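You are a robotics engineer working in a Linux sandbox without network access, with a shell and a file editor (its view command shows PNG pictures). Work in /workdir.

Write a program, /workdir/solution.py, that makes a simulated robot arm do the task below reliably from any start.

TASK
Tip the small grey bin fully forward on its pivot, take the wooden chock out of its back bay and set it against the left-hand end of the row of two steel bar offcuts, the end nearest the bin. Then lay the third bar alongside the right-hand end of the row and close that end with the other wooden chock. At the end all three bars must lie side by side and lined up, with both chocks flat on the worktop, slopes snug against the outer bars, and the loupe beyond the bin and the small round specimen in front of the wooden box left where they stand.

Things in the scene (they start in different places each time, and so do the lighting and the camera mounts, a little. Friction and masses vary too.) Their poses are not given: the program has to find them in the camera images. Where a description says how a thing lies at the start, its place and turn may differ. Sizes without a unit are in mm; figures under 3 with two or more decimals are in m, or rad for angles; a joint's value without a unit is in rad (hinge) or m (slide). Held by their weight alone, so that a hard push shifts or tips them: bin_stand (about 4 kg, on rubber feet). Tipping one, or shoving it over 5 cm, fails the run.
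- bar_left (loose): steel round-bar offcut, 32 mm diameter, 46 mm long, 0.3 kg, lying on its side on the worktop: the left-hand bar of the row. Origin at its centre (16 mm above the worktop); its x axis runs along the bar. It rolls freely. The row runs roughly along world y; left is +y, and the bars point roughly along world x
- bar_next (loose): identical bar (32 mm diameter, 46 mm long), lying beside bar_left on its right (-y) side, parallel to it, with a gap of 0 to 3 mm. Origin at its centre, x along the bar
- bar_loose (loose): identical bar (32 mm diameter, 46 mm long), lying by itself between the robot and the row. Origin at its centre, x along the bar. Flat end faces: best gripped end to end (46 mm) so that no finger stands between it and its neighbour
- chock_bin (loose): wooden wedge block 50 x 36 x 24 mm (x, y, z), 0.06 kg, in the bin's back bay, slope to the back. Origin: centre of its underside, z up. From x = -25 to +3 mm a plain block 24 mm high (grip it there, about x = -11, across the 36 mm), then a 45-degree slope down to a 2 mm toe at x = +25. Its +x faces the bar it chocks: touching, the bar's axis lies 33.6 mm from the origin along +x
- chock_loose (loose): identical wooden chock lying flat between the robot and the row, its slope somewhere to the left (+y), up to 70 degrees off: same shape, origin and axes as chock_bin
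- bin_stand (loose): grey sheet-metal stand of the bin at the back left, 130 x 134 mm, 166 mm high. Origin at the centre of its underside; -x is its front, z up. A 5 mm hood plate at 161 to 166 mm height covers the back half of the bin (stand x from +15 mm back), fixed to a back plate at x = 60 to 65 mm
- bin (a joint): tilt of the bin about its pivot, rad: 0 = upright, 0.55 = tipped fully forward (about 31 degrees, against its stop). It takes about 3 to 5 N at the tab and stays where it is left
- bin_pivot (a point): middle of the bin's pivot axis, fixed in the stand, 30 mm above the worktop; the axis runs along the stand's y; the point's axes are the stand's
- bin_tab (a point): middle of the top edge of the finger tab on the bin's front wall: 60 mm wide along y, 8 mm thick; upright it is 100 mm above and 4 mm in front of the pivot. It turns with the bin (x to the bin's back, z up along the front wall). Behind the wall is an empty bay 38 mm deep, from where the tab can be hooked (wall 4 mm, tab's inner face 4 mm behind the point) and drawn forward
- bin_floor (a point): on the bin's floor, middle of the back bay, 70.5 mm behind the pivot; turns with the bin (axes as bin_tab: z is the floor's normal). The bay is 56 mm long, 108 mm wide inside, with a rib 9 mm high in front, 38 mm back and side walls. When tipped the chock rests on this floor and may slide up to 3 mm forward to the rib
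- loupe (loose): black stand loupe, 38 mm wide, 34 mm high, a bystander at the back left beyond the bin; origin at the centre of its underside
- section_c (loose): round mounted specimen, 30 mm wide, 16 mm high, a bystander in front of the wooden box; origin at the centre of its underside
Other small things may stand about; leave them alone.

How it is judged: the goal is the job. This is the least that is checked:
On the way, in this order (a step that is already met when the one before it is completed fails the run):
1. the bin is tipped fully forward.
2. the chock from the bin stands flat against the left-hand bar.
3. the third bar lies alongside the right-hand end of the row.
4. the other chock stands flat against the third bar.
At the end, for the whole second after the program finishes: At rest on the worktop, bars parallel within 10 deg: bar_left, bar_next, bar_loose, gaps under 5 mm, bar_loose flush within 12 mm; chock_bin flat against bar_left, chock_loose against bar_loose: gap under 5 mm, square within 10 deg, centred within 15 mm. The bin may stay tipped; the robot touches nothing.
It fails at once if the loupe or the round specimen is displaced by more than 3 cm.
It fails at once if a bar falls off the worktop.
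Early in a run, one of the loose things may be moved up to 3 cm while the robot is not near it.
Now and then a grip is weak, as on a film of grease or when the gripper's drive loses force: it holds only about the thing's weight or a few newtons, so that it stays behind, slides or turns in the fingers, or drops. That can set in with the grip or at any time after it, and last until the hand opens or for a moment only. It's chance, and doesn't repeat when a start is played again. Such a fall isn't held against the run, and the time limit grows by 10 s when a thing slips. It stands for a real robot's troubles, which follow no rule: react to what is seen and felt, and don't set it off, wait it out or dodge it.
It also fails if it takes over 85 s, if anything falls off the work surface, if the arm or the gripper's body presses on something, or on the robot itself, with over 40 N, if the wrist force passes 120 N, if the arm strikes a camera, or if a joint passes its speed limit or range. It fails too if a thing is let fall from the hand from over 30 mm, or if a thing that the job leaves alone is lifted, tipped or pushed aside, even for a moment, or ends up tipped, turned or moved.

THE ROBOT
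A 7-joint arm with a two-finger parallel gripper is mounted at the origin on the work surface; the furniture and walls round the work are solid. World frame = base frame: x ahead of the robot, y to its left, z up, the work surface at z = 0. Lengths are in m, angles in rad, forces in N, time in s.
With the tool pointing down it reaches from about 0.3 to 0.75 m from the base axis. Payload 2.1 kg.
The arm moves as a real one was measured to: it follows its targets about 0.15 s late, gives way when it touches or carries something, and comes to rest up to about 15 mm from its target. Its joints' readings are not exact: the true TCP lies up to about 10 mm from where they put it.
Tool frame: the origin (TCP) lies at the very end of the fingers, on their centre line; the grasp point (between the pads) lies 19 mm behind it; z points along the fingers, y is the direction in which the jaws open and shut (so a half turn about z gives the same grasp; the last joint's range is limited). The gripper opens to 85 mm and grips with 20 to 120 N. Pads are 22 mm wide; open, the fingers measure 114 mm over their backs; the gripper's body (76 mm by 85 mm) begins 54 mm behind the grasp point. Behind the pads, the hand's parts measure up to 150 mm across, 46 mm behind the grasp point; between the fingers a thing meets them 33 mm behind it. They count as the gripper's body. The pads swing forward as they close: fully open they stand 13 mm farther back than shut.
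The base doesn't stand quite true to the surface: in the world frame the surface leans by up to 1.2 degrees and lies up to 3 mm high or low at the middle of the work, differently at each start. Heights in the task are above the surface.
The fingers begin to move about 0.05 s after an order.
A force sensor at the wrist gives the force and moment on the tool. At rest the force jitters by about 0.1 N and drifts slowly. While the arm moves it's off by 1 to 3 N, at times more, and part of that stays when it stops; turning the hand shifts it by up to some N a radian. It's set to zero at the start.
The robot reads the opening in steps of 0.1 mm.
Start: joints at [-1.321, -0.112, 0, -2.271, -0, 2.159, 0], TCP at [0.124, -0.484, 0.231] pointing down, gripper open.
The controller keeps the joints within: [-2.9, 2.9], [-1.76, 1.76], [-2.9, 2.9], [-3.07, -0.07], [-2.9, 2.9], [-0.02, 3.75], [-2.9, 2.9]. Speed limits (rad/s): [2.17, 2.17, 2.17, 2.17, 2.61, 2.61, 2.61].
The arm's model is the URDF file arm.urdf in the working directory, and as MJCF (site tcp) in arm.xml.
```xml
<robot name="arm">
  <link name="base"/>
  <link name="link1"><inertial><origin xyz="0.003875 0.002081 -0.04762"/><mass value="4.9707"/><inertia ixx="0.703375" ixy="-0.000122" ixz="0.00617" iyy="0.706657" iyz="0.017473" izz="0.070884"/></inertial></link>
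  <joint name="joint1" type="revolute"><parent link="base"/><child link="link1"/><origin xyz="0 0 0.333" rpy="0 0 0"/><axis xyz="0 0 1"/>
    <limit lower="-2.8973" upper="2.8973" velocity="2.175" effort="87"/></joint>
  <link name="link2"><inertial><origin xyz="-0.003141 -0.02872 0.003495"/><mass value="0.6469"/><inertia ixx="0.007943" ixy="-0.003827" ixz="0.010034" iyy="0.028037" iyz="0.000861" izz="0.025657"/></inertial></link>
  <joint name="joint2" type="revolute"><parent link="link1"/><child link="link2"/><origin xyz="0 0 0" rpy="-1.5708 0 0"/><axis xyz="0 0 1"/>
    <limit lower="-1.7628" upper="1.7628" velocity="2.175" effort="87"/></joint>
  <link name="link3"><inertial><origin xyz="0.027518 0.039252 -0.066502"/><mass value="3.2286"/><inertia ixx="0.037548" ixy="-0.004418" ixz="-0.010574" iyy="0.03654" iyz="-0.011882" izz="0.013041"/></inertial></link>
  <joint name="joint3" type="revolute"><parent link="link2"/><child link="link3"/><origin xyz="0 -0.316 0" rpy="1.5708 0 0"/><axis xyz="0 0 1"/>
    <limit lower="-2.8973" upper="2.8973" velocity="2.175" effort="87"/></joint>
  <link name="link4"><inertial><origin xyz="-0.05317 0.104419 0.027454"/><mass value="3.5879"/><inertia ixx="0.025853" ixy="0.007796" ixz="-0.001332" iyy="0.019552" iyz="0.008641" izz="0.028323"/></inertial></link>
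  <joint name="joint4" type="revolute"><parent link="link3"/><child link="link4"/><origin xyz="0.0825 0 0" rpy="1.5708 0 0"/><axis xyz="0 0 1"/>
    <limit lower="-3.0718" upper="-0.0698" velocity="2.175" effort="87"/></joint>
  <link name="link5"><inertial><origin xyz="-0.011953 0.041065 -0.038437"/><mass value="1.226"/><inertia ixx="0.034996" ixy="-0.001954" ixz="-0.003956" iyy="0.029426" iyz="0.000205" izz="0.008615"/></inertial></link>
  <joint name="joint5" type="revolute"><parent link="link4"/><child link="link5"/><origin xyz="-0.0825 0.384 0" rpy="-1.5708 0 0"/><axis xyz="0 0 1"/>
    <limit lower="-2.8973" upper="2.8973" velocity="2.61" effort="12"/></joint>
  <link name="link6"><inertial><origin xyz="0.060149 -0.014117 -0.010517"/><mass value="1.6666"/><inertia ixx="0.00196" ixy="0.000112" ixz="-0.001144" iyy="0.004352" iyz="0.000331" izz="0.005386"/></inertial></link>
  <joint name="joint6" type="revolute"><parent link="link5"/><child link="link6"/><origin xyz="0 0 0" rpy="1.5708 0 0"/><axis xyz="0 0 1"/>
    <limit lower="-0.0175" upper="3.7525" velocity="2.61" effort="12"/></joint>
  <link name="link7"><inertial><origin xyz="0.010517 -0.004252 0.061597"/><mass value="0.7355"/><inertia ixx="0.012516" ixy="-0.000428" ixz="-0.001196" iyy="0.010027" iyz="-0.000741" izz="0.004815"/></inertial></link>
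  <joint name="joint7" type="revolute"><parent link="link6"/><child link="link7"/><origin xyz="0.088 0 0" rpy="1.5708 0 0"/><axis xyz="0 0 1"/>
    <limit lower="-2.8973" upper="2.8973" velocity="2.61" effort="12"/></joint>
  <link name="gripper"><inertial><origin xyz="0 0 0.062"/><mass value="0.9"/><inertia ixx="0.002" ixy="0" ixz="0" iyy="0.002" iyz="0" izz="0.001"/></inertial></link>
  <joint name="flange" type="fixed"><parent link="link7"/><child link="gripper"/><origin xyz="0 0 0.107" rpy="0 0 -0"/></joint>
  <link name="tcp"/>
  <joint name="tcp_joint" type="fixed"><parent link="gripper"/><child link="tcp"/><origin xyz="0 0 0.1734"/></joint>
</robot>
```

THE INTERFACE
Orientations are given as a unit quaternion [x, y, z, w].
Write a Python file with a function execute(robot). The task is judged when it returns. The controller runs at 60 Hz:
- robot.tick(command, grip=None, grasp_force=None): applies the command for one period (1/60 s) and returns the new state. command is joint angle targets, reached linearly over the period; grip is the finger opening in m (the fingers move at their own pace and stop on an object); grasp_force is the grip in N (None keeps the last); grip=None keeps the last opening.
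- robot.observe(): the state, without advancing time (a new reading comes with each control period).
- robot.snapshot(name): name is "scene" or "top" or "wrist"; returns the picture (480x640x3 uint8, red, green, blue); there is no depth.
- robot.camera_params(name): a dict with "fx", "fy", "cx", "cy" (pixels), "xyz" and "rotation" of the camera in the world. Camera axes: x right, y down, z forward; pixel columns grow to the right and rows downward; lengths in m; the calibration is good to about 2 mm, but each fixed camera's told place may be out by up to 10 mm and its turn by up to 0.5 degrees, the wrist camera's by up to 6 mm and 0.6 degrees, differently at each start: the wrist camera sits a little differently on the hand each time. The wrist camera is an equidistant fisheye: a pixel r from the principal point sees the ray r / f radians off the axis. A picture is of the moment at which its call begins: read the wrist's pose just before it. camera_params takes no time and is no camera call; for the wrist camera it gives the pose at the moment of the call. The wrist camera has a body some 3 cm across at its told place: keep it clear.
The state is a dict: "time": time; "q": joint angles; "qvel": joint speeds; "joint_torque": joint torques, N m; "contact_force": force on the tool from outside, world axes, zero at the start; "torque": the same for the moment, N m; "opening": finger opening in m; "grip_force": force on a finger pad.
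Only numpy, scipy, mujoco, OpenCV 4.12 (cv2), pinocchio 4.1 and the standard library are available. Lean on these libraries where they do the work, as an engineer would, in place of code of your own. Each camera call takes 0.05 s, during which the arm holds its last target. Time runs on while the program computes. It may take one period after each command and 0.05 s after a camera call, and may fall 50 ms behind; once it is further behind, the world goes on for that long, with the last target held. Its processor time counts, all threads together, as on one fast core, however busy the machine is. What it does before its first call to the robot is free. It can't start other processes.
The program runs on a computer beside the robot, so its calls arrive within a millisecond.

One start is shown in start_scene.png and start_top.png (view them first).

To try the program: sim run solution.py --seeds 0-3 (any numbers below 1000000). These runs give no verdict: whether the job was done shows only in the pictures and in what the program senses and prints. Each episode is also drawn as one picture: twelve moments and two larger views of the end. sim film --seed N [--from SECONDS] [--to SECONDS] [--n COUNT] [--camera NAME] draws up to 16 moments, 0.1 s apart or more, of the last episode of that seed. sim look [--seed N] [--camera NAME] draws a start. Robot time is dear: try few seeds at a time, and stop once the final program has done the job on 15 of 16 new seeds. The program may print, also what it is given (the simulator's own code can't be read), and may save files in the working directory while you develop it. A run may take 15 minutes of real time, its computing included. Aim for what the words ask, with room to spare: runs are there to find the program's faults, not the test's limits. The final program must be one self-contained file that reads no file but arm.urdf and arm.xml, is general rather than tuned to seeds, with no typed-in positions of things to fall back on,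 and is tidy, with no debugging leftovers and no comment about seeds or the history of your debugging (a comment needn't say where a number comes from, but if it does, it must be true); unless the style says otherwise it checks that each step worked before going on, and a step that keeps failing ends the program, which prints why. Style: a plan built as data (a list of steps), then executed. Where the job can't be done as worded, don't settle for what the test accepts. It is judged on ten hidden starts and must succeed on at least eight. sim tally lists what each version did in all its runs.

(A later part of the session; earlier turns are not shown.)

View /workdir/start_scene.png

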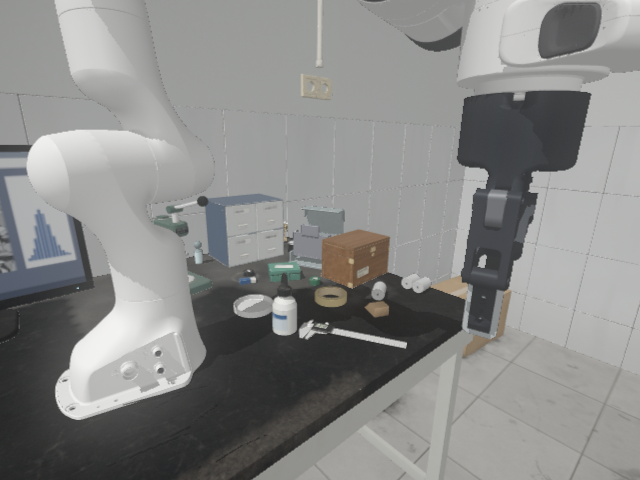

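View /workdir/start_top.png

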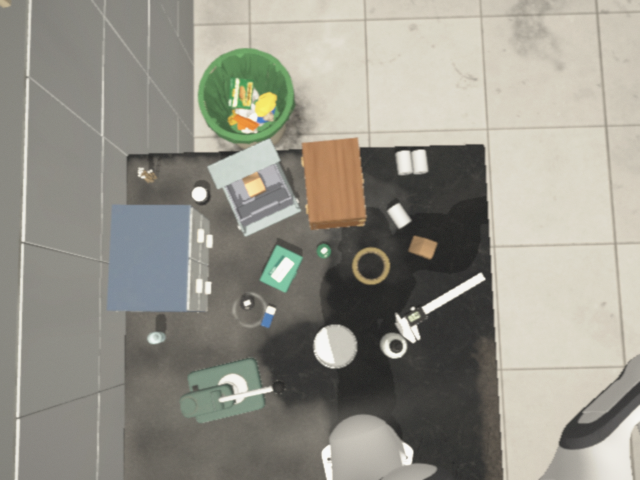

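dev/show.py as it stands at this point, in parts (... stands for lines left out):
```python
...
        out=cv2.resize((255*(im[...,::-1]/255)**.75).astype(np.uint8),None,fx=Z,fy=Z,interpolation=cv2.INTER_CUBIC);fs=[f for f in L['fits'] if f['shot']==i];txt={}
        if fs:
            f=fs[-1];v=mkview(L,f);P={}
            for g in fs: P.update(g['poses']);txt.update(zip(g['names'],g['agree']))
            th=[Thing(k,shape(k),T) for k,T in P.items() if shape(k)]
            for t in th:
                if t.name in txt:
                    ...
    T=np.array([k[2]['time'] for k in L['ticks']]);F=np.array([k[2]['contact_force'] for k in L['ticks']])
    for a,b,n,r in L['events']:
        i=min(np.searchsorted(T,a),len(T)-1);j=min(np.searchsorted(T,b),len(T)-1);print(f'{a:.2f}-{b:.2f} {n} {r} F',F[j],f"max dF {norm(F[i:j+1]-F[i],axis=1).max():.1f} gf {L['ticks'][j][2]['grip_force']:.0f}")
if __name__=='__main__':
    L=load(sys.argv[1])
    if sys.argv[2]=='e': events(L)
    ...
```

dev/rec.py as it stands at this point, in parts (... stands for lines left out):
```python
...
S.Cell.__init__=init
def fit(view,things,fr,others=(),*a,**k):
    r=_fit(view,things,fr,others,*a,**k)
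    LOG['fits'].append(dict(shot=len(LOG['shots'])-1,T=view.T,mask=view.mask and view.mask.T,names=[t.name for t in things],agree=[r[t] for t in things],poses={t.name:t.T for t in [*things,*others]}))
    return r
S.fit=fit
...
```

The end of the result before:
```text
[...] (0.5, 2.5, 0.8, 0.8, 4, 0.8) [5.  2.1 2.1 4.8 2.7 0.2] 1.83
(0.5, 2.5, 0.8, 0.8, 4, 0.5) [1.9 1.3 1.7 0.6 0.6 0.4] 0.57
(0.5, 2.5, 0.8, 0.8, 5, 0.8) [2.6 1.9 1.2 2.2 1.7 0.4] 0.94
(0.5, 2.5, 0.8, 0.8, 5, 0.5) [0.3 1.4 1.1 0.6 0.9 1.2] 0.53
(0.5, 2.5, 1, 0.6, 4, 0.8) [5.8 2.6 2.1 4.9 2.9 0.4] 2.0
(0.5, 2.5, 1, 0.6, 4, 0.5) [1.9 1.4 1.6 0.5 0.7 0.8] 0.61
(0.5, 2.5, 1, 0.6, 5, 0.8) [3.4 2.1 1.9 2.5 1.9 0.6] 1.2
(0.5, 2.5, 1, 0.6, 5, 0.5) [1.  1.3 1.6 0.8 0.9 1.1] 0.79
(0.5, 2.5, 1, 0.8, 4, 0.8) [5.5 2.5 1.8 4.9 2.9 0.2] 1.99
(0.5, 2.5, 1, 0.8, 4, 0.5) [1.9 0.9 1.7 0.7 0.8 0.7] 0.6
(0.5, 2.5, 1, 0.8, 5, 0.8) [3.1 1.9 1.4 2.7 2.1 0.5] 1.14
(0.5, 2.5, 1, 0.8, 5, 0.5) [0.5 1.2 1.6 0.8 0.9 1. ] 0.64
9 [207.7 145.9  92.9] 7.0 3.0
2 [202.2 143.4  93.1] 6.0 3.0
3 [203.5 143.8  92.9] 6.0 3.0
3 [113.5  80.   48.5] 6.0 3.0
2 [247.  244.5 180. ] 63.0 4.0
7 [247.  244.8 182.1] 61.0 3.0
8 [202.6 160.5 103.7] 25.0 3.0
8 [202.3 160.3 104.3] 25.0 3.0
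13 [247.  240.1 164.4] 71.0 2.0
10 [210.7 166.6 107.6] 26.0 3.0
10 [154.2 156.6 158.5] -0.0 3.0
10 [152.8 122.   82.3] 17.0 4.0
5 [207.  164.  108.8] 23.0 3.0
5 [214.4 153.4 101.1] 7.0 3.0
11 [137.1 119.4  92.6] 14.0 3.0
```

```bash
cd /workdir; cp solution.py dev/v1.py; python3 - <<'E'
s=open('solution.py').read()
def rep(a,b,n=1):
    global s
    assert s.count(a)>=1,a
    s=s.replace(a,b)
rep("from functools import cached_property, lru_cache","from functools import lru_cache")
rep("from collections import deque","from collections import Counter, deque")
rep("RATE = 60\n","RATE = 60\nUP = np.array([0.0, 0.0, 1.0])\n")
rep('''def apply(T, points):''','''def about(frame, T):
    """The motion T, given in `frame`, as a motion in the world."""
    return frame @ T @ inv(frame)


def turned(T, a, b, centre):
    """T turned about `centre` by the least rotation that takes direction a to direction b."""
    turn = Rotation.align_vectors([b], [a])[0].as_rotvec()
    return about(shift(*centre), nudge([0, 0, 0, *turn])) @ T


def apply(T, points):''')
rep('''def unit(v):''','''def upright(T):
    """T with its axes renamed so that z is the one that is most nearly vertical."""
    frame = T.copy()
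    frame[:3, :3] = np.roll(T[:3, :3], 2 - abs(T[2, :3]).argmax(), axis=1)
    return frame


def unit(v):''')
a=s.index("def upright(T):\n    \"\"\"A frame at T");b=s.index("# ------------------------------------------------------------------ the arm")
s=s[:a]+s[b:]
rep("def __init__(self, solids, spacing, look=None):\n        self.look = look\n","def __init__(self, solids, spacing):\n")
rep("        self.hull_points =","        self.middle = (self.low + self.high) / 2\n        self.hull_points =")
a=s.index("    def distance(self, points, far");b=s.index("# Sizes that the task")
s=s[:a]+'''    def distance(self, points):
        """A lower bound, at most FAR, of the distance from points (own frame) to the shape."""
        points = points[((points > self.low - FAR) & (points < self.high + FAR)).all(1)]
        if not len(points):
            return FAR
        return min(FAR, *((faces[:, :3] @ points.T + faces[:, 3:]).max(0).min() for faces in self.faces))


@dataclass(eq=False)
class Thing:
    name: str
    shape: Shape
    T: np.ndarray
    look: str = None            # which picture channel shows it, see View
    margin: float = 1.5 * MM    # how far the hand is to stay from it

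    @property
    def middle(self):
        return apply(self.T, self.shape.middle)

    def gap(self, shape, T):
        """The distance, at most FAR, to another shape at pose T."""
        relative = inv(self.T) @ T
        corners = apply(relative, shape.corners)
        if (corners.min(0) > self.shape.high + FAR).any() or (corners.max(0) < self.shape.low - FAR).any():
            return FAR
        return min(self.shape.distance(apply(relative, shape.hull_points)),
                   shape.distance(apply(inv(relative), self.shape.hull_points)))

    def covers(self, point):
        """Whether the point is over or under the thing."""
        local = apply(inv(self.T), point)[:2]
        return ((local > self.shape.low[:2]) & (local < self.shape.high[:2])).all()


'''+s[b:]
rep("def block(xs, ys, zs):","FAR = 15 * MM\n\n\ndef block(xs, ys, zs):")
rep('2.5, "wood")','2.5)');rep('3.5, "steel")','3.5)');rep('6, "wood")','6)');rep('6, "sheet")','6)')
rep("HALF_TURN = pose(yaw=np.pi)\n",'''HALF_TURN = pose(yaw=np.pi)
# The ways a chock can lie: flat, on its back, upside down, on either side.
RESTS = [pose(pitch=p, roll=r) for p, r in np.pi / 2 * np.array([(0, 0), (-1, 0), (0, 2), (0, 1), (0, -1)])]
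''')
rep('''    return Shape(pad_solids(opening) + link_solids(opening)
                 + [block((-38, 38), (-42.5, 42.5), (73, 190)), block((-89, -38), (-30, 8), (124, 190))], 12)''',
'''    body = np.vstack([block((-38, 38), (-26, 26), (73, 170)), block((-26, 26), (-42.5, 42.5), (73, 170))])
    camera, wrist = block((-89, -38), (-30, 8), (124, 170)), block((-50, 50), (-50, 50), (170, 280))
    return Shape([*pad_solids(opening), *link_solids(opening), body, camera, wrist], 12)''')
rep("The fingers, the gripper's body and the wrist camera, for","The fingers, the gripper's body, the camera and the wrist, for")
rep('''        grey = cv2.cvtColor(self.colour, cv2.COLOR_RGB2GRAY)
''','''        red, green, blue = cv2.split(self.colour)
        grey = cv2.cvtColor(self.colour, cv2.COLOR_RGB2GRAY)
''')
rep('''{"sheet": grey, "steel": grey, "black": -grey,
                        "wood": self.colour[..., 0] - self.colour[..., 2]}''','''{"sheet": grey, "steel": np.minimum(red, blue), "black": -grey, "wood": red - blue,
                        "pale wood": 3 * (1.75 * green - 0.75 * red - blue)}''')
rep("if shape.look == \"sheet\":","if thing.look == \"sheet\":")
rep("1.0 if shape.look == \"sheet\"","1.0 if thing.look == \"sheet\"")
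a=s.index("            # An outline shows only");b=s.index("        return points[seen]")
s=s[:a]+'''            # Wood shows no outline against the same wood behind it.
            reach = 3.0 if thing.look == other.look and thing.look in ("wood", "black") else 1.0
            margin = -1.0 * MM if thing.look == other.look == "steel" else 0.8 * MM
            local = inv(other.T)
            seen &= ~other.shape.blocks(apply(local, self.T[:3, 3]), apply(local, world), margin, reach)
'''+s[b:]
rep("self.contrast(thing.shape.look,","self.contrast(thing.look,")
rep("view.contrast(things[0].shape.look,","view.contrast(things[0].look,")
a=s.index("    def blobs(self");b=s.index("def span(")
s=s[:a]+'''    def outlines(self, mask, height, smallest, largest):
        """The outlines, in mm at that height, of the mask's patches that are in reach and of that area."""
        contours = cv2.findContours(mask.astype(np.uint8), cv2.RETR_EXTERNAL, cv2.CHAIN_APPROX_SIMPLE)[0]
        outlines = [(self.on_level(c[:, 0], height)[:, :2] / MM).astype(np.float32) for c in contours]
        return [o for o in outlines if smallest < cv2.contourArea(o) < largest and 250 < norm(o.mean(0)) < 750]

    def patches(self, mask, height, smallest, largest):
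        """Level poses, x along the longer side, of the patches that `outlines` finds."""
        rectangles = map(cv2.minAreaRect, self.outlines(mask, height, smallest, largest))
        return [pose((x * MM, y * MM, 0), np.radians(angle + 90 * (width > length)))
                for (x, y), (length, width), angle in rectangles]

    def without(self, mask, things, border):
        """The mask with these things, and a border of so many pixels round them, wiped out."""
        mask = mask.astype(np.uint8)
        for thing in things:
            outline = cv2.convexHull(self.project(apply(thing.T, thing.shape.corners)).astype(np.int32))
            cv2.fillConvexPoly(mask, outline, 0)
            cv2.polylines(mask, [outline], True, 0, 2 * border)
        return mask

    def wooden(self):
        red, green, blue = cv2.split(self.colour)
        return (red - blue > 0.25 * red) & (red - blue > 22) & (red > green)

    def raised(self):
        """What is small and brighter than the worktop round it, in the top picture."""
        return cv2.morphologyEx(self.colour.max(2), cv2.MORPH_TOPHAT, np.ones((31, 31), np.uint8)) > 40

    def colourless(self):
        return self.colour.min(2) > 0.8 * self.colour.max(2)


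'''+s[b:]
rep('''    return [T @ pose(yaw=yaw) for yaw in span(size, spacing)]''','''    """T turned about the nearly vertical one of its axes, by up to `size` either way."""
    return [about(upright(T), pose(yaw=yaw)) @ T for yaw in span(size, spacing)]''')
rep("rivals = [other.T[:3, 3] for","rivals = [other.middle for")
rep("norm(thing.T[:3, 3] + shifts - rival, axis=1) < 24 * MM","norm(thing.middle + shifts - rival, axis=1) < 22 * MM")
rep("parts = [view.edges(thing, things) for thing in things]","parts = [view.edges(thing, things if len(poses) > 1 else [*things, *others]) for thing in things]")
rep("def sliding(thing, size=5 * MM, turn=0.1):","def sliding(thing, size=3 * MM, turn=0.06):")
rep("    DELAY = 4\n","    DELAY = 5\n")
rep("(0.8 * moving + 0.6 *","(0.85 * moving + 0.75 *")
rep("2.5 / RATE * spring","2.2 / RATE * spring")
rep("self.opening, 50.0)","self.opening, self.GRIP)")
rep("    TOOL_TO_HAND =","    GRIP = 50.0\n    TOOL_TO_HAND =")
rep('''    def wait(self, seconds):
        for _ in range(round(seconds * RATE)):
            self.tick()

    def settle(self, longest=0.5):
        for count in range(round(longest * RATE)):
            self.tick()
            if count > self.DELAY + 2 and abs(self.state["qvel"]).max() < 0.015:
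                return
''','''    def settle(self, within=np.inf, longest=0.5):
        """Waits until the arm is still and no farther than `within` from its goal, sideways."""
        for count in range(round(longest * RATE)):
            self.tick()
            still = count > self.DELAY + 2 and abs(self.state["qvel"]).max() < 0.015
            if still and norm(self.hand[:2, 3] - self.goal[:2]) < within:
                return

    def unload(self):
        """Stops carrying a weight without a jolt: the servo's bias takes over its torque."""
        self.forward(self.state["q"])
        self.bias = self.bias + self.load * self.jacobian(self.data.xpos[-1])[2]
        self.load, self.held_width = 0.0, None
''')
rep("-3 * self.FRICTION, 3 * self.FRICTION","-4 * self.FRICTION, 4 * self.FRICTION")
rep('''    def path(self, poses, pace=1.0):
        return smooth_path(self.goal, [coordinates(T) for T in poses], pace)

''','')
rep("self.follow(self.path(poses, pace), limit)","self.follow(smooth_path(self.goal, [coordinates(T) for T in poses], pace), limit)")
rep("            if bumped or self.dropped:","            if bumped or (self.dropped and limit < np.inf):")
s=s[:s.index("# ------------------------------------------------------------------ knowing where")]
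open('dev/head.py','w').write(s)
E
cat > dev/tail.py <<'E'
# ------------------------------------------------------------------ knowing where things are

class Scene:
    """The things and their poses, kept up to date from the cameras."""

    SURE, FAIR = 0.8, 0.6   # shares of an outline that match the picture

    def __init__(self, robot, arm):
        self.robot, self.arm = robot, arm
        self.wrist_fix = np.eye(4)  # from the wrist camera's told pose to its true one, in the hand's frame
        self.box = Thing("the wooden box", BOX, np.eye(4), "wood", 4 * MM)
        self.stand = Thing("the bin's stand", STAND, np.eye(4), "sheet", 5 * MM)
        self.bin = Thing("the bin", BIN, PIVOT, "sheet")
        self.loose = {name: Thing(name, BAR, np.eye(4), "steel") for name in ("bar_left", "bar_next", "bar_loose")}
        self.loose |= {name: Thing(name, CHOCK, np.eye(4), "wood") for name in ("chock_bin", "chock_loose")}
        self.pair = [self["bar_left"], self["bar_next"]]
        self.things = [self.box, self.stand, self.bin, *self.loose.values()]
        self.ground = Thing("the worktop", None, np.eye(4))
        self.worktop = None     # its outline, in mm, as the top camera places it
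        self.top_box = None     # where the top camera places the box
        self.clutter = []       # the other things on the worktop
        self.lost = set()

    def __getitem__(self, name):
        return self.loose[name]

    def lying(self, T, shape, support=None):
        """T laid on the face nearest to its underside, on the worktop or on a given surface."""
        support = self.ground.T if support is None else support
        local = inv(support) @ T
        normal = upright(local)[:3, 2]
        local = turned(local, normal * np.sign(normal[2]), UP, apply(local, shape.middle))
        return support @ shift(z=-apply(local, shape.corners)[:, 2].min()) @ local

    def inside_worktop(self, point):
        """How far the point is inside the worktop's edge."""
        seen_from_top = (point - self.box.T[:3, 3] + self.top_box)[:2] / MM
        return cv2.pointPolygonTest(self.worktop, tuple(seen_from_top), True) * MM

    def view(self, camera):
        self.arm.state = self.robot.observe()
        params = self.robot.camera_params(camera)
        image = self.robot.snapshot(camera)
        T = shift(*params["xyz"])
        T[:3, :3] = Rotation.from_quat(params["rotation"]).as_matrix()
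        if camera == "top":
            return View(image, params, T, False)
        hand = self.arm.hand
        mask = Thing("the hand", hand_mask(2 * round(self.arm.state["opening"] / MM / 2)), hand)
        return View(image, params, about(hand, self.wrist_fix) @ T, True, mask)

    def look(self):
        self.arm.settle()
        return self.view("wrist")

    def calibrate_on_pads(self):
        """Finds where the camera really sits on the hand, from the open pads against the floor."""
        view = self.view("wrist")
        hand, opening, view.mask = view.mask.T, self.arm.state["opening"], None
        pads = Thing("pads", Shape(pad_solids(opening, tip=9.7), 1), hand, "black")
        links = Thing("links", Shape(link_solids(opening), 200), hand, "black")
        search(view, [pads], [links], [hand], block(*[span(8 * MM, 1.3 * MM)] * 3), 2.0)
        links.T = pads.T
        freedom = [pads, links], pads.T, (5 * MM, 5 * MM, 5 * MM, 0, 0, 0.008)
        if fit(view, [pads], [freedom], [links])[pads] < 0.4:
            raise Trouble("the finger pads were not found in the wrist picture")
        self.wrist_fix = inv(pads.T) @ hand

    def best_of(self, view, things, candidates, size, others=()):
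        """Puts the things at the best of several lists of poses in the top picture."""
        results = [(search(view, things, others, poses, square(size, 2 * MM), 1.2), [t.T for t in things])
                   for poses in candidates]
        score, best = max(results, key=lambda result: result[0], default=(0, None))
        if score < 0.25:
            raise Trouble(f"{things[0].name} was not found in the top picture")
        for thing, T in zip(things, best):
            thing.T = T

    def find_all(self):
        """Finds everything in the top picture, to a few centimetres."""
        def rightwards(T):
            return pose(T[:3, 3], -(-yaw_of(T) % np.pi))

        view = self.view("top")
        wooden, raised = view.wooden(), view.raised()
        self.best_of(view, [self.box], [turns(T, 0.04, 0.02) for T in view.patches(wooden, 0.1, 12000, 30000)],
                     10 * MM)
        divide = self.box.T[1, 3]   # the bin is to its left, the rest to its right
        self.bin.T = self.stand.T @ PIVOT
        self.best_of(view, [self.stand, self.bin],
                     [turns(pose(T[:3, 3], np.arctan2(T[1, 3], T[0, 3])) @ shift(-20 * MM), 0.5, 0.06)
                      for T in view.patches(wooden, 0.05, 400, 2600) if T[1, 3] > divide], 18 * MM)
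        self["chock_bin"].T = self.bin.T @ BAY
        self.best_of(view, [self["chock_loose"]],
                     [turns(rightwards(T) @ HALF_TURN, 0.2, 0.1)
                      for T in view.patches(wooden, 0.012, 900, 2900) if T[1, 3] < divide], 6 * MM)
        steel = [T for T in view.patches(raised & view.colourless(), 0.016, 400, 4500) if T[1, 3] < divide]
        self.pair[1].T = self.pair[0].T @ shift(BAR_PITCH + 1.5 * MM)
        self.best_of(view, self.pair, [turns(pose(T[:3, 3], -np.pi / 2) @ shift(-BAR_PITCH / 2), 0.3, 0.1)
                                       for T in steel], 20 * MM)
        self.best_of(view, [self["bar_loose"]],
                     [turns(rightwards(T @ pose(yaw=np.pi / 2)), 0.3, 0.1) for T in steel], 10 * MM, self.pair)
        seen = [self.box, *self.pair, self["bar_loose"], self["chock_loose"]]
        fit(view, seen, [sliding(thing) for thing in seen], self.things, (2, 1.5))
        self.top_box = self.box.T[:3, 3].copy()

        dark = cv2.threshold(view.channel["sheet"].astype(np.uint8), 0, 1, cv2.THRESH_BINARY_INV | cv2.THRESH_OTSU)[1]
        dark = cv2.morphologyEx(dark, cv2.MORPH_OPEN, np.ones((5, 5), np.uint8))
        outline = max(cv2.findContours(dark, cv2.RETR_EXTERNAL, cv2.CHAIN_APPROX_NONE)[0], key=cv2.contourArea)
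        edge = view.on_level(outline[:, 0], 0.0)
        edge = edge[norm(edge - self.pair[1].middle, axis=1) < 0.35]
        self.worktop = cv2.convexHull((edge[:, :2] / MM).astype(np.float32))
        self.clutter = []
        for outline in view.outlines(view.without(raised, self.things, 4), 0.015, 300, 15000):
            corners = cv2.approxPolyDP(cv2.convexHull(outline), 1.5, True)[:, 0]
            centre = np.r_[corners.mean(0), 0] * MM
            if len(corners) > 2 and centre[1] < divide + 0.06 and self.inside_worktop(centre) > 0:
                prism = np.array([(x, y, z) for x, y in corners - centre[:2] / MM for z in (0, 28)])
                self.clutter.append(Thing("a bystander", Shape([prism], 8), shift(*centre), margin=1 * MM))

    def register(self, view):
        """Brings what the top camera saw into the wrist camera's frame and finds the worktop's lean."""
        before = self.box.T
        search(view, [self.box], [], turns(before, 0.02, 0.02), square(36 * MM, 2 * MM), 3.0)
        for thing in [*self.things[1:], *self.clutter]:
            thing.T = shift(*(self.box.T - before)[:3, 3]) @ thing.T
        for group in (self.pair, [self["bar_loose"]], [self["chock_loose"]]):
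            search(view, group, [], turns(group[0].T, 0.08, 0.08), square(14 * MM, 2 * MM), 3.0)
        seen = [self.box, *self.pair, self["bar_loose"], self["chock_loose"]]
        whole = [*self.things, *self.clutter, self.ground], self.pair[0].T, (3 * MM, 3 * MM, 6 * MM, 0.012, 0.012, 0)
        if fit(view, seen, [*map(sliding, seen), whole], self.things, (8, 5, 3, 2))[self.box] < 0.4:
            raise Trouble("the wooden box was not found in the wrist picture")

    def locate(self, view, things, size=40 * MM):
        """Measures things that lie on one surface; returns those that are in view but were not found."""
        def refine():
            together = things, upright(things[0].T), (3 * MM, 3 * MM, 2 * MM, 0, 0, 0)
            return fit(view, things, [*map(sliding, things), together], self.things)

        def hunt(group, turn, size, step, blur):
            search(view, group, self.things, turns(group[0].T, turn, 0.1),
                   square(size, step) @ upright(group[0].T)[:3, :3].T, blur)

        before = {thing: thing.T for thing in things}
        shown = [thing for thing in things if len(view.edges(thing, self.things)[0]) >= 15]
        agree = refine()
        bars = [thing for thing in shown if thing.shape is BAR]
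        hunts = [([thing], 0, 10 * MM, 1 * MM, 2.0) for thing in shown]
        hunts += [(bars, 0.3, size, 2.5 * MM, 3.5)] * (len(bars) > 1)
        hunts += [([thing], 0.7, size, 2.5 * MM, 3.5) for thing in shown]
        for group, *extent in hunts:
            if min(agree[thing] for thing in group) < self.SURE:
                kept = {thing: thing.T for thing in things}
                hunt(group, *extent)
                again = refine()
                if sum(again.values()) > sum(agree.values()):
                    agree = again
                else:
                    for thing, T in kept.items():
                        thing.T = T
        missing = [thing for thing in shown if agree[thing] < self.FAIR]
        for thing in missing:
            thing.T = before[thing]
        return missing

    def require(self, view, things):
        self.lost.update(missing := self.locate(view, things))
        if missing:
            raise Trouble(f"{missing[0].name} is not where it was expected")

    def glance(self, view, known):
        """Notices whether the other loose things that happen to be in full view have been moved."""
        for thing in self.loose.values():
            if thing not in known and len(view.edges(thing, self.things)[0]) > 0.8 * len(view.edges(thing)[0]) > 30:
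                self.locate(view, [thing])

    def locate_bin(self, view, tilts):
        """Measures the stand, and the bin's tilt, which is about one of `tilts`; returns the tilt."""
        group = [self.stand, self.bin]
        self.bin.T = self.stand.T @ PIVOT @ pose(pitch=-tilts[0])
        search(view, group, [], turns(self.stand.T, 0.15, 0.03), square(40 * MM, 2.5 * MM), 2.5)
        search(view, group, [], turns(self.stand.T, 0.02, 0.01), block(*[span(4 * MM, MM)] * 3), 1.2)
        search(view, [self.bin], [], [self.stand.T @ PIVOT @ pose(pitch=-tilt) for tilt in tilts], np.zeros((1, 3)), 1.5)
        whole = group, self.stand.T, (3 * MM, 3 * MM, 3 * MM, 0.006, 0.006, 0.03)
        hinge = [self.bin], self.bin.T, (0, 0, 0, 0, 0.03, 0)
        if min(fit(view, group, [hinge, whole], self.things, (4, 3, 2)).values()) < 0.3:
            raise Trouble("the bin was not found in the wrist picture")
        return np.arcsin((inv(self.stand.T) @ self.bin.T)[2, 0])

    def locate_held(self, view, thing):
        """Measures a thing between the pads, where it can only slide, or turn about the jaws' axis."""
        hand, before = view.mask.T, thing.T

        def refine():
            centre = shift(*thing.middle - hand[:3, 3]) @ hand
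            freedom = [thing], centre, (1.5 * MM, 1 * MM, 1.5 * MM, 0, 0.015 * (thing.shape is CHOCK), 0.005)
            return fit(view, [thing], [freedom], self.things, (5, 3, 2))[thing], thing.T

        first = refine()
        if first[0] > self.SURE:
            return
        angles = span(1.5, 0.08) if thing.shape is CHOCK else [0]
        shifts = block(span(14 * MM, MM), [0], span(16 * MM, MM)) @ hand[:3, :3].T
        search(view, [thing], [], [about(hand @ shift(z=10 * MM), pose(pitch=a)) @ before for a in angles], shifts, 2.0)
        agree, thing.T = max(first, refine(), key=lambda result: result[0])
        if agree < self.FAIR:
            thing.T = before
            raise Trouble(f"{thing.name} cannot be made out between the fingers")

    def find_fallen(self, view, thing):
        """Searches a wrist picture for a thing that may lie anywhere, anyhow; tells whether it is there."""
        candidates = []     # (look, poses, shifts)
        if thing.shape is BAR:
            centre = view.on_level(view.centre[None], 0.0)[0]
            candidates = [("steel", turns(self.lying(pose(centre + tile, -np.pi / 2), BAR), 1.5, 0.2),
                           square(39 * MM, 3 * MM))
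                          for tile in square(80 * MM, 80 * MM)]
        else:
            others = [other for other in self.loose.values() if other is not thing and other.shape is CHOCK]
            pale = view.without(view.wooden() & (view.channel["pale wood"] > 45), others, 3)
            pale = cv2.morphologyEx(pale, cv2.MORPH_OPEN, np.ones((5, 5), np.uint8))
            surfaces = [(self.ground.T, None), (self.box.T @ shift(z=BOX.high[2]), self.box), (self.bin.T, self.bin)]
            for surface, owner in surfaces:
                height = (surface @ BAY if owner is self.bin else surface)[2, 3] + 14 * MM
                for patch in view.patches(pale, height, 500, 3600):
                    point = patch[:3, 3] + height * UP
                    if next((t for t in (self.box, self.bin) if t.covers(point)), None) is not owner:
                        continue
                    place = shift(*point - surface[:3, 3]) @ surface
                    candidates += [("pale wood" if owner is self.box else "wood",
                                    [self.lying(T @ rest @ shift(*-CHOCK.middle), CHOCK, surface)
                                     for T in turns(place, np.pi, 0.2)],
                                    square(12 * MM, 2 * MM) @ surface[:3, :3].T) for rest in RESTS]
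        results = [(0.0, 0.0, thing.look, thing.T)]
        for thing.look, poses, shifts in candidates:
            search(view, [thing], self.things, poses, shifts, 2.5)
            agree = fit(view, [thing], [sliding(thing, 5 * MM, 0.15)], self.things)[thing]
            score = search(view, [thing], self.things, [thing.T], np.zeros((1, 3)), 1.0)
            results.append((agree + score, agree, thing.look, thing.T))
        found = max(results, key=lambda result: result[0])
        _, agree, thing.look, thing.T = found if found[1] > self.SURE else results[0]
        if thing.shape is BAR and yaw_of(thing.T) > 0:
            thing.T = thing.T @ HALF_TURN
        return agree > 0


# ------------------------------------------------------------------ handling things

HOVER = 42 * MM     # carrying height: over the bars and the low things on the worktop
PLAY = 14 * MM      # how much wider than a thing the fingers open
WEIGHT = {CHOCK: 0.6, BAR: 3.0}
STANDOFF = {CHOCK: 12 * MM, BAR: 6 * MM}    # set down this far short, then slid home


def width_in(shape, hold):
    """The width between the jaws of a shape at pose `hold` in the hand."""
    return np.ptp(shape.corners @ hold[1, :3])


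@lru_cache(maxsize=None)
def grasps(shape):
    """Hand poses in the frame of a thing that lies flat, most upright first, the pads 4.5 mm off the surface."""
    centre = np.array([-7.5, 0, 14] if shape is CHOCK else [0, 0, 16]) * MM
    width = width_in(shape, np.eye(4))
    leans = [(lean, 0) for lean in (0, 6, -6, 10, -10, 14, -14, 20, -20, 27, -27, 35, -35)]
    leans += itertools.product((0, 20, -20, 35, -35), (12, -12) if shape is CHOCK else ())
    poses = []
    for (lean, roll), yaw in itertools.product(np.radians(leans), (0, np.pi)):
        drop = centre[2] - 4.5 * MM - 11 * MM * abs(np.sin(lean)) - (width + PLAY) / 2 * abs(np.sin(roll))
        poses.append(pose(centre, yaw, lean, roll) @ shift(z=-drop / np.cos(lean) - pad_retreat(width)))
    return poses


def rolling_grasps(up, new_up):
    """Hand poses, in a chock's frame, from which it can be rolled so that `new_up` points up."""
    z, y = unit(up + new_up), np.cross(up, new_up)
    T = shift(-9 * MM, 0, 12 * MM)
    T[:3, :3] = np.c_[np.cross(y, z), y, z]
    return [T @ turn @ shift(z=-2 * MM) for turn in (np.eye(4), HALF_TURN)]


class Cell:
    """The arm and the scene together, with the motions that the steps are made of."""

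    def __init__(self, robot):
        self.arm = Arm(robot)
        self.scene = Scene(robot, self.arm)
        self.held = None    # the thing in the hand
        self.hold = None    # its pose in the hand's frame

    def clearances(self, hand, opening, ignore=(), load=None):
        """By how much the hand, and a load (shape, pose in the hand), exceed the margin of each thing."""
        bodies = [(hand_shape(2 * round(opening / MM / 2)), hand)]
        if load:
            bodies.append((load[0], hand @ load[1]))
        return (thing.gap(*body) - thing.margin
                for thing in [*self.scene.things, *self.scene.clutter] if thing not in ignore for body in bodies)

    def suits(self, thing, grasp, T, ignore=(), spare=0.0):
        """Whether the open hand has room, and the wrist the range, to be at `grasp` on the thing at T."""
        hand = T @ grasp
        gaps = self.clearances(hand, width_in(thing.shape, inv(grasp)) + PLAY, [thing, *ignore])
        return abs(wrist_turn(hand)) < 2.75 and hand[2, 2] > 0.6 and all(gap > spare for gap in gaps)

    def choose_grasp(self, thing, options, goals=()):
        """The first grasp with which the thing can be taken and brought to all `goals`, or None."""
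        for spare, grasp in itertools.product((0, -1.5 * MM), options):
            if (all(self.suits(thing, grasp, T, spare=spare) for T in [*goals, thing.T])
                    and self.suits(thing, grasp, about(thing.T @ grasp, shift(z=HOVER / 2)) @ thing.T, spare=spare)):
                return grasp
        return None

    def way_out(self):
        """The poses that take the hand and its load clear of where they have been working."""
        scene, hand = self.scene, self.arm.aim
        lowest = apply(hand @ self.hold, self.held.shape.corners) if self.held else hand[None, :3, 3]
        if scene.bin.covers(hand[:3, 3]):
            floor, height = scene.bin.T, 85 * MM
        else:
            floor, height = scene.ground.T, HOVER + BOX.high[2] * scene.box.covers(hand[:3, 3])
        rise = height - apply(inv(floor), lowest)[:, 2].min()
        if rise < 6 * MM:
            return []
        poses = [hand]
        if self.held and self.held.shape is CHOCK:
            chock = hand @ self.hold
            if any(bar.gap(CHOCK, chock @ shift(z=14 * MM)) < 0 for bar in scene.loose.values() if bar.shape is BAR):
                poses.append(about(chock, shift(-1.3 * STANDOFF[CHOCK])) @ hand)    # its toe is under a bar
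        return [*poses[1:], shift(*rise * floor[:3, 2]) @ poses[-1]]

    def travel(self, target):
        """Goes to `target` by the lowest clear route."""
        arm = self.arm
        first = self.way_out()
        start = first[-1] if first else arm.aim
        opening = arm.state["opening"] if self.held else arm.opening
        load = (self.held.shape, self.hold) if self.held else None

        def gaps(T):
            return np.array(list(self.clearances(T, opening, [self.held], load)))

        needed = np.minimum(3 * MM, np.minimum(gaps(start), gaps(target)) - 2 * MM)
        middle = (coordinates(start) + coordinates(target)) / 2
        routes = [[], *([shift(y=-side) @ pose(middle[:3], *middle[3:])] for side in (0.03, 0.06))]
        for height, side in itertools.product((0.135, 0.19), (0, 0.03)):
            routes.append([shift(0, -side, max(0, height - T[2, 3])) @ T for T in (start, target)])
        for route in routes:
            path = smooth_path(coordinates(start), [coordinates(T) for T in [*route, target]])
            if all((gaps(pose(goal[:3], *goal[3:])) >= needed).all() for goal in path[6:-6:3]):
                if first:
                    arm.move(*first, pace=0.7)
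                arm.move(*route, target, pace=0.8 if self.held else 1.0)
                return
        raise Trouble("there is no clear route")

    def look(self):
        """A wrist picture, in which the thing in the hand is measured too."""
        view = self.scene.look()
        if self.arm.dropped:
            raise Trouble("the load slipped out of the fingers")
        if self.held:
            self.held.T = view.mask.T @ self.hold
            self.scene.locate_held(view, self.held)
            self.hold = inv(view.mask.T) @ self.held.T
        return view

    def inspect(self, things, height=70 * MM):
        """Looks straight down on things in the row and measures them."""
        row = self.scene["bar_left"].T
        middle = np.mean([apply(inv(row), thing.middle) for thing in things], axis=0)
        if self.held:
            height = HOVER - apply(self.hold, self.held.shape.corners)[:, 2].min()
        self.travel(row @ shift(max(middle[0] + (55 if self.held else 35) * MM, 30 * MM), 0, height))
        view = self.look()
        self.scene.require(view, things)
        self.scene.glance(view, [*things, self.held])

    def close_on(self, hand, width, name):
        """Goes down to `hand` from above it and closes the fingers on something of that width."""
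        arm = self.arm
        arm.move(hand @ shift(z=HOVER - 8 * MM), hand, pace=0.55, limit=8.0)
        arm.settle(1 * MM)
        if abs(arm.grip(0.0) - width) > 3 * MM:
            raise Trouble(f"the fingers did not close on {name}")
        if arm.state["grip_force"] < arm.GRIP / 3:
            raise Trouble(f"the grip on {name} is weak")

    def pick(self, thing, options, goals=()):
        """Takes the thing with the first of the grasps `options` that also suits the poses `goals`."""
        arm, scene = self.arm, self.scene
        for looks in range(4):
            grasp = self.choose_grasp(thing, options, goals)
            if grasp is None:
                raise Trouble(f"there is no room to grasp {thing.name}")
            width = width_in(thing.shape, inv(grasp @ pose(roll=-coordinates(upright(thing.T) @ inv(thing.T) @ grasp)[5])))
            arm.opening = width_in(thing.shape, inv(grasp)) + PLAY
            above = thing.T @ grasp @ shift(z=HOVER)
            offset = inv(arm.aim) @ above
            if looks and norm(offset[:3, 3]) < 8 * MM and np.trace(offset[:3, :3]) > 2.97:
                break
            self.travel(above)
            before = thing.middle
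            scene.require(self.look(), [thing])
            if scene.bin.covers(before) and norm(thing.middle - before) < 8 * MM:
                for part in (scene.stand, scene.bin):   # the closer look places these better too
                    part.T = shift(*thing.middle - before) @ part.T
        self.close_on(thing.T @ grasp, width, thing.name)
        # The pads have squared and centred it.
        hold = inv(arm.hand) @ thing.T
        across = hold[:3, abs(hold[1, :3]).argmax()]
        hold = turned(hold, across * np.sign(across[1]), (0, 1, 0), apply(hold, thing.shape.middle))
        self.held, self.hold = thing, shift(y=-apply(hold, thing.shape.middle)[1]) @ hold
        thing.look = "wood" if thing.shape is CHOCK else "steel"
        arm.held_width, arm.load = width, WEIGHT[thing.shape]

    def hand_for(self, T):
        """The hand pose that puts the held thing at T."""
        return T @ inv(self.hold)

    def set_down(self, T, doubt=4 * MM):
        """Lowers the held thing from above T until the worktop is felt, within `doubt` of where expected."""
        arm, hand = self.arm, self.hand_for(T)
        arm.move(shift(z=HOVER - 6 * MM) @ hand, shift(z=doubt + MM) @ hand, pace=0.55, limit=8.0)
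        arm.settle(0.7 * MM, 0.3)
        if not arm.touch(-UP, 2 * doubt + 6 * MM, 0.010, 3.5):
            raise Trouble(f"the worktop was not felt under {self.held.name}")

    def release(self):
        arm, thing = self.arm, self.held
        thing.T = self.scene.lying(arm.hand @ self.hold, thing.shape)
        arm.unload()
        arm.grip(width_in(thing.shape, self.hold) + PLAY)
        self.held = None

    def park(self, rest, doubt=4 * MM):
        """Puts the held thing down, lying as `rest` says, on the nearest free spot on this side of the row."""
        scene, thing = self.scene, self.held
        row, here = scene["bar_left"].T, self.arm.aim[:3, 3]
        spots = [apply(row, point) for point in block(span(0.24, 0.015), np.arange(-0.27, -0.08, 0.015), [0])]
        spots = [spot for spot in spots if scene.inside_worktop(spot) > 35 * MM and norm(spot) > 0.33
                 and spot[1] < scene.box.T[1, 3] - 0.08]
        spots.sort(key=lambda spot: norm(spot - here))
        for spare, spot, turn in itertools.product((8 * MM, 2 * MM), spots, (0, np.pi, 0.7, -0.7)):
            T = pose(spot, yaw_of(row) + turn) @ rest @ shift(*-thing.shape.middle)
            T = shift(z=spot[2] - apply(T, thing.shape.corners)[:, 2].min()) @ T
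            if (all(other.gap(thing.shape, T) > spare for other in [*scene.things, *scene.clutter] if other is not thing)
                    and self.suits(thing, inv(self.hold), T, spare=spare)):
                self.travel(shift(z=HOVER) @ self.hand_for(T))
                self.set_down(T, doubt)
                self.release()
                return
        raise Trouble(f"there is no free spot to put {thing.name} down")

    def put_aside(self, thing, facing=np.eye(4)):
        print(f"{thing.name} is put aside first")
        self.pick(thing, grasps(thing.shape))
        self.park(facing)

    def lay_flat(self, chock):
        """Rolls a chock that has tumbled back onto its underside, a quarter turn at a time."""
        while chock.T[2, 2] < 0.7:
            up = np.eye(3)[abs(chock.T[2, :3]).argmax()] * np.sign(chock.T[2, :3])
            rest = RESTS[0] if up[0] > 0 else RESTS[1]
            print(f"{chock.name} has tumbled and is rolled over")
            self.pick(chock, rolling_grasps(up, rest[2, :3].round()))
            self.park(rest)

    def recover(self):
        """After trouble: empties the hand safely and finds out where things have got to."""
        arm, scene, thing = self.arm, self.scene, self.held
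        arm.settle(0, 0.3)
        if thing and arm.dropped:
            scene.lost.add(thing)
            thing.T = arm.hand @ self.hold
            arm.load, arm.held_width, self.held = 0.0, None, None
        elif thing:
            tilt = coordinates(self.hold)[4] if abs(self.hold[1, 1]) > 0.9 and self.hold[2, 2] > 0 else np.inf
            level = self.hold @ shift(*-self.hold[:3, :3].T @ self.hold[:3, 3])
            self.park(np.eye(4) if abs(tilt) < 0.6 else level, 14 * MM)
        elif arm.state["opening"] > 10 * MM:
            arm.grip(min(arm.state["opening"] + PLAY * (arm.opening == 0), 0.085))
        while scene.lost:
            thing = next(iter(scene.lost))
            x, y, _ = thing.middle
            if way := self.way_out():
                arm.move(*way, pace=0.7)
            thing.T = shift(z=-1) @ thing.T     # out of the way of route planning
            arm.opening = 0.085
            for side, height in ((0.02, 0.13), (0.06, 0.2), (-0.06, 0.2), (0.16, 0.2)):
                height = max(height, 0.2 * (y > scene.box.T[1, 3] - 0.1))
                self.travel(pose((x - 0.03, y - side, height), -np.pi / 2))
                if scene.find_fallen(self.look(), thing):
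                    break
            else:
                thing.T = shift(z=1) @ thing.T
                raise Trouble(f"{thing.name} cannot be found")
            scene.lost.remove(thing)
            scene.glance(self.look(), [thing])


# ------------------------------------------------------------------ the steps
# A step does nothing if its work is already done, so that the plan can be taken up again after trouble.

@dataclass(eq=False)
class Overview:
    """Calibrates the wrist camera's place and finds everything with the top camera."""
    title: str

    def run(self, cell):
        if cell.scene.worktop is None:
            cell.scene.calibrate_on_pads()
            cell.scene.find_all()


@dataclass(eq=False)
class Survey:
    """Measures the things with the wrist camera, and that camera's tilt by looking from two heights."""
    title: str
    done: bool = False

    def run(self, cell):
        if self.done:
            return
        scene = cell.scene
        places = [scene[name].middle for name in ("bar_left", "bar_next", "bar_loose", "chock_loose")]
        x, y, _ = np.mean(places, axis=0)
        cell.arm.move(pose((x, min(y, scene.box.T[1, 3] - 0.15) - 0.04, 0.18), -1.2))
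        view = scene.look()
        scene.register(view)
        seen = []
        for height in (160 * MM, 50 * MM):
            cell.inspect(scene.pair, height)
            seen.append((cell.arm.hand[2, 3], np.mean([bar.middle for bar in scene.pair], axis=0)))
        drift = (seen[0][1] - seen[1][1]) / (seen[0][0] - seen[1][0])
        if norm(drift[:2]) > 0.04:
            raise Trouble("the row moved while it was being measured")
        tilt = cell.arm.hand[:3, :3].T @ (-drift[1], drift[0], 0)
        correction = about(shift(z=25 * MM), nudge([0, 0, 0, *tilt]))
        scene.wrist_fix = correction @ scene.wrist_fix
        view.T = about(view.mask.T, correction) @ view.T
        scene.register(view)
        scene.require(cell.look(), scene.pair)
        self.done = True


@dataclass(eq=False)
class Place:
    """Sets a thing against the last of `row`, closing up the gaps between those as it does."""
    title: str
    name: str
    row: tuple
    side: int       # +1 for the right-hand end, -1 for the left-hand end
    squeeze: float  # how much farther than just touching it is pushed
    allowed: float  # the most that it may then be from its neighbour, along the row

    def spacing(self, scene, a, b):
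        return CHOCK_REACH if CHOCK in (scene[a].shape, scene[b].shape) else BAR_PITCH

    def slack(self, scene, names):
        """The sum of the gaps between these things."""
        along = [apply(inv(scene["bar_left"].T), scene[name].T[:3, 3])[0] for name in names]
        return abs(along[-1] - along[0]) - sum(self.spacing(scene, a, b) for a, b in itertools.pairwise(names))

    def goal(self, scene, short=0.0):
        T = scene[self.row[-1]].T @ shift(self.side * (self.spacing(scene, self.name, self.row[-1]) + short))
        return T @ HALF_TURN if scene[self.name].shape is CHOCK and self.side > 0 else T

    def stations(self, scene):
        """The poses that the thing passes on being set down."""
        short = self.goal(scene, STANDOFF[scene[self.name].shape])
        return [short, short @ shift(z=HOVER / 2), short @ shift(z=HOVER), self.goal(scene)]

    def options(self, scene):
        """The grasps that leave the camera on the hand's left, from where it sees the row."""
        goal = inv(scene["bar_left"].T) @ self.goal(scene)
        return [grasp for grasp in grasps(scene[self.name].shape) if (goal @ grasp)[0, 0] > 0]

    def fault(self, scene):
        """What is wrong with the way the thing lies, if anything."""
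        error = inv(self.goal(scene)) @ scene[self.name].T
        gap, offset, turn = abs(error[0, 3]), norm(error[1:3, 3]), abs(yaw_of(error))
        if gap > self.allowed or offset > 7 * MM or turn > np.radians(6) or error[2, 2] < 0.99:
            return (f"{self.name} is {gap / MM:.1f} mm from {self.row[-1]}, {offset / MM:.1f} mm out of line "
                    f"and {np.degrees(turn):.0f} degrees askew")
        slack = self.slack(scene, [*self.row, self.name])
        if self.side > 0 and scene[self.name].shape is CHOCK and slack > self.allowed:
            return f"the row still has {slack / MM:.1f} mm of slack"
        return None

    def prepare(self, cell):
        """Clears the place and makes sure that the thing can be taken in a way that suits it."""
        scene = cell.scene
        thing, stations = scene[self.name], self.stations(scene)
        hand = hand_shape(2 * round((width_in(thing.shape, np.eye(4)) + PLAY) / MM / 2))
        bodies = [body for T in stations for body in ((thing.shape, T), (hand, T @ self.options(scene)[0]))]
        for name, other in scene.loose.items():
            in_row = name in self.row or (self.side < 0 and other in scene.pair)
            if other is not thing and not in_row and any(other.gap(*body) < 2 * MM for body in bodies):
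                cell.put_aside(other, HALF_TURN if name == "chock_loose" else np.eye(4))
        cell.lay_flat(thing)
        if cell.choose_grasp(thing, self.options(scene), stations) is None:
            cell.put_aside(thing, pose(yaw=yaw_of(stations[0]) - yaw_of(scene["bar_left"].T)))

    def run(self, cell):
        arm, scene = cell.arm, cell.scene
        if not self.fault(scene):
            return
        thing, row = scene[self.name], [scene[name] for name in self.row]
        self.prepare(cell)
        cell.pick(thing, self.options(scene), self.stations(scene))
        if self.side < 0:
            cell.inspect(scene.pair)    # from behind the chock the camera hardly sees the bar
        else:
            cell.travel(cell.hand_for(self.stations(scene)[2]))
            view = cell.look()
            scene.require(view, row[-2:])
            scene.glance(view, [*row, thing])
        if not all(cell.suits(thing, inv(cell.hold), T, spare=-3 * MM) for T in self.stations(scene)):
            raise Trouble(f"there is no room to set {thing.name} down as it is held")
        cell.travel(cell.hand_for(self.stations(scene)[2]))
        cell.set_down(self.stations(scene)[0])
        slack = max(self.slack(scene, self.row), 0.0)
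        view = cell.look()
        if self.side > 0:
            scene.require(view, row[-2:])
        error = inv(thing.T) @ self.goal(scene, -slack - self.squeeze)
        arm.move(cell.hand_for(thing.T @ pose(error[:3, 3] * (1, 1, 0), yaw_of(error))), pace=0.15, limit=12.0)
        arm.settle(0.4 * MM, 0.8)
        cell.release()
        for (a, b) in itertools.pairwise(self.row):
            if scene[b].shape is BAR and b != "bar_left":
                closed = (inv(scene[b].T) @ scene[a].T)[0, 3] + BAR_PITCH
                scene[b].T = scene[b].T @ shift(min(closed, 0))
        cell.inspect(list(dict.fromkeys([*scene.pair, *row, thing])))
        if fault := self.fault(scene):
            raise Trouble(fault)


@dataclass(eq=False)
class MakeRoom:
    """Slides the two bars along the row if a chock would not fit beside the box or on the worktop."""
    title: str
    first_chock: Place

    def distance(self, cell):
        """How far the row has to go to the right; mostly zero."""
        scene, chock = cell.scene, cell.scene["chock_bin"]
        loose = [*scene.loose.values(), *scene.clutter]
        tipped = scene.stand.T @ PIVOT @ pose(pitch=-FULL_TILT) @ BAY
        options = [grasp for grasp in self.first_chock.options(scene)[:7]
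                   if cell.suits(chock, grasp, tipped, [scene.bin, *loose], 1.5 * MM)]
        stations = self.first_chock.stations(scene)
        heel = scene["bar_left"].T @ shift(2 * BAR_PITCH + CHOCK_REACH + 25 * MM)
        for distance in [0, *(sign * size * MM for size in range(10, 80, 5) for sign in (1, -1))]:
            slide = shift(*distance * heel[:3, 0])
            if scene.inside_worktop((slide @ heel)[:3, 3]) > (0 if distance else -8 * MM) and any(
                    all(cell.suits(chock, grasp, slide @ T, loose, 4 * MM if distance else 0) for T in stations)
                    for grasp in reversed(options)):
                return distance
        raise Trouble("no place for the row leaves room for both chocks")

    def run(self, cell):
        arm, scene = cell.arm, cell.scene
        left, right = scene.pair
        if not self.first_chock.fault(scene) or not self.distance(cell):
            return
        if norm(left.middle - right.middle) > BAR_PITCH + 6 * MM:
            raise Trouble("the two bars are too far apart to be slid together")

        def seam():
            """The pads take both bars at once, by their end faces, where they meet."""
            return shift(*(right.middle - left.middle) / 2) @ left.T @ grasps(BAR)[0]

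        width = width_in(BAR, np.eye(4))
        arm.opening = width + PLAY
        cell.travel(seam() @ shift(z=HOVER))
        view = cell.look()
        scene.require(view, scene.pair)
        scene.glance(view, scene.pair)
        if not (distance := self.distance(cell)):
            return
        slides = [shift(*share * distance * left.T[:3, 0]) for share in (0, 0.5, 1)]
        for other in (scene["bar_loose"], scene["chock_loose"]):
            if any(other.gap(hand_shape(round(arm.opening / MM)), slide @ seam()) < 2 * MM for slide in slides):
                cell.put_aside(other, HALF_TURN if other.shape is CHOCK else np.eye(4))
                return self.run(cell)
        print(f"the row is slid {abs(distance) / MM:.0f} mm to the {'right' if distance > 0 else 'left'}")
        cell.close_on(seam(), width, "the two bars")
        arm.move(slides[-1] @ arm.aim, pace=0.3)
        arm.settle(1 * MM)
        arm.grip(width + PLAY)
        for bar in scene.pair:
            bar.T = slides[-1] @ bar.T
        cell.inspect(scene.pair)
        if self.distance(cell):
            raise Trouble("the bars did not come along")


@dataclass(eq=False)
class TipBin:
    """Hooks the shut fingers behind the tab and draws it forward to the stop."""
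    title: str
    done: bool = False

    def measure(self, cell, expected):
        scene = cell.scene
        cell.arm.opening = 0.085
        cell.travel(scene.stand.T @ PIVOT @ pose((10 * MM, 0, 170 * MM), pitch=-0.1))
        view = cell.look()
        tilt = scene.locate_bin(view, [expected, *np.arange(0, FULL_TILT + 0.04, 0.02)])
        scene["chock_bin"].T = scene.bin.T @ BAY
        return view, tilt

    def run(self, cell):
        if self.done:
            return
        arm, scene = cell.arm, cell.scene

        def hook(tilt, behind, height=82 * MM):
            return scene.stand.T @ PIVOT @ pose(pitch=-tilt) @ pose((behind, 0, height), pitch=0.55 * tilt - 0.1)

        _, tilt = self.measure(cell, np.arcsin((inv(scene.stand.T) @ scene.bin.T)[2, 0]))
        arm.opening = 0.0
        arm.move(hook(tilt, 24 * MM, 125 * MM), hook(tilt, 22 * MM), pace=0.6, limit=8.0)
        arm.move(hook(tilt, 12 * MM), *(hook(a, 11 * MM) for a in np.linspace(tilt, max(tilt, 0.46), 3)[1:]), pace=0.45)
        scene.bin.T = scene.stand.T @ PIVOT @ pose(pitch=-FULL_TILT)
        arm.settle(0, 0.15)
        arm.touch(-scene.bin.T[:3, 0], 25 * MM, 0.02, 7.0)
        arm.move(hook(FULL_TILT, 30 * MM), hook(FULL_TILT, 35 * MM, 125 * MM), pace=0.8)
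        view, tilt = self.measure(cell, FULL_TILT)
        if tilt < FULL_TILT - 0.03:
            raise Trouble(f"the bin is tipped by only {tilt:.2f} rad")
        scene.require(view, [scene["chock_bin"]])
        self.done = True


def make_plan():
    first_chock = Place("set the bin's chock against the left-hand bar", "chock_bin",
                        ("bar_left",), -1, 0.3 * MM, 3.0 * MM)
    return [
        Overview("find the things"),
        Survey("measure them closely"),
        MakeRoom("make sure that both chocks will fit", first_chock),
        TipBin("tip the bin"),
        first_chock,
        Place("have the second bar beside the first", "bar_next",
              ("chock_bin", "bar_left"), 1, 0.0, 9.0 * MM),
        Place("lay the third bar alongside", "bar_loose",
              ("chock_bin", "bar_left", "bar_next"), 1, 0.5 * MM, 3.0 * MM),
        Place("close the row with the other chock", "chock_loose",
              ("chock_bin", "bar_left", "bar_next", "bar_loose"), 1, 1.5 * MM, 3.0 * MM),
    ]


def execute(robot):
    cell, plan = Cell(robot), make_plan()
    failures = Counter()
    step = None
    while True:
        try:
            if step:
                cell.recover()
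            for step in plan:
                step.run(cell)
            print(f"Done after {cell.arm.state['time']:.1f} s.")
            return
        except Trouble as trouble:
            failures[step] += 1
            print(f"{cell.arm.state['time']:.1f} s, trying to {step.title}: {trouble}")
            if failures[step] == ATTEMPTS:
                print(f"Stopped: could not {step.title} in {ATTEMPTS} attempts.")
                return
E
python3 - <<'E'
t=open('/workdir/dev/tail.py').read()
t=t.replace('''            width = width_in(thing.shape, inv(grasp @ pose(roll=-coordinates(upright(thing.T) @ inv(thing.T) @ grasp)[5])))
''','''            width = (thing.shape.high - thing.shape.low)[abs(grasp[:3, 1]).argmax()]
''')
h=open('/workdir/dev/head.py').read().replace("RATE = 60\n","RATE = 60\nATTEMPTS = 4\n").replace("the list PLAN at the end of the file","the list of steps that make_plan builds")
open('/workdir/solution.py','w').write(h+t)
s=open('/workdir/dev/show.py').read()
s=s.replace("th=[Thing(k,shape(k),T) for","th=[Thing(k,shape(k),T,'steel' if shape(k) is BAR else 'sheet' if 'the bin' in k else 'wood') for")
s=s.replace("for g in fs: P.update(g['poses']);txt.update(zip(g['names'],g['agree']))","for g in fs: P.update(g['poses']);txt.update(zip(g['names'],g['agree']))")
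s=s.replace("if __name__=='__main__':","""def fits(L):
  for f in L['fits']:
    print(f['shot'],*[f"{n[-8:]} {f['poses'][n][:3,3]*1e3} {np.degrees(Rotation.from_matrix(f['poses'][n][:3,:3]).as_euler('ZYX'))} {a:.2f}|" for n,a in zip(f['names'],f['agree'])])
if __name__=='__main__':""")+"    if sys.argv[2]=='f': fits(L)\n"
open('/workdir/dev/show.py','w').write(s)
s=open('/workdir/dev/rec.py').read()
s=s.replace("LOG['fits'].append(dict(shot=len(LOG['shots'])-1,","LOG['fits'].append(dict(shot=view.idx,")
s=s.replace("S.fit=fit","S.fit=fit\n_view=S.Scene.view\ndef view(s,c):\n    v=_view(s,c);v.idx=len(LOG['shots'])-1;return v\nS.Scene.view=view")
s=s.replace("'fix',","'tilt',[round(e[3],3) for e in LOG['events'] if e[2]=='locate_bin' and not isinstance(e[3],str)],'rot',np.degrees(S.Rotation.from_matrix(sc.wrist_fix[:3,:3]).as_rotvec()).round(1),'fix',")
open('/workdir/dev/rec.py','w').write(s)
s=open('/workdir/dev/t6.py').read()
s=s.replace("v=sc.overview;","v=sc.view('top');PLAN=make_plan();").replace("    for p in v.project(sc.worktop): im[int(p[1]+.5),int(p[0]+.5)]=(0,255,0)","    for t in sc.clutter:\n        for p in v.project(apply(t.T,t.shape.points)): im[int(p[1]+.5),int(p[0]+.5)]=(0,255,0)")
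s=s.replace("PLAN[1].needed(cell)","PLAN[2].distance(cell)").replace("in PLAN[3:]","in (PLAN[4],PLAN[6],PLAN[7])").replace("cell.choose_grasp(t,t.T,st.stations(sc))","cell.choose_grasp(t,st.options(sc),st.stations(sc))").replace("round(np.degrees(np.arcsin(g[0,2]))))","tuple(np.degrees(np.arcsin(g[:2,2])).round().astype(int).tolist()))")
open('/workdir/dev/t6.py','w').write(s)
E
OMP_NUM_THREADS=1 python3 dev/t6.py
```

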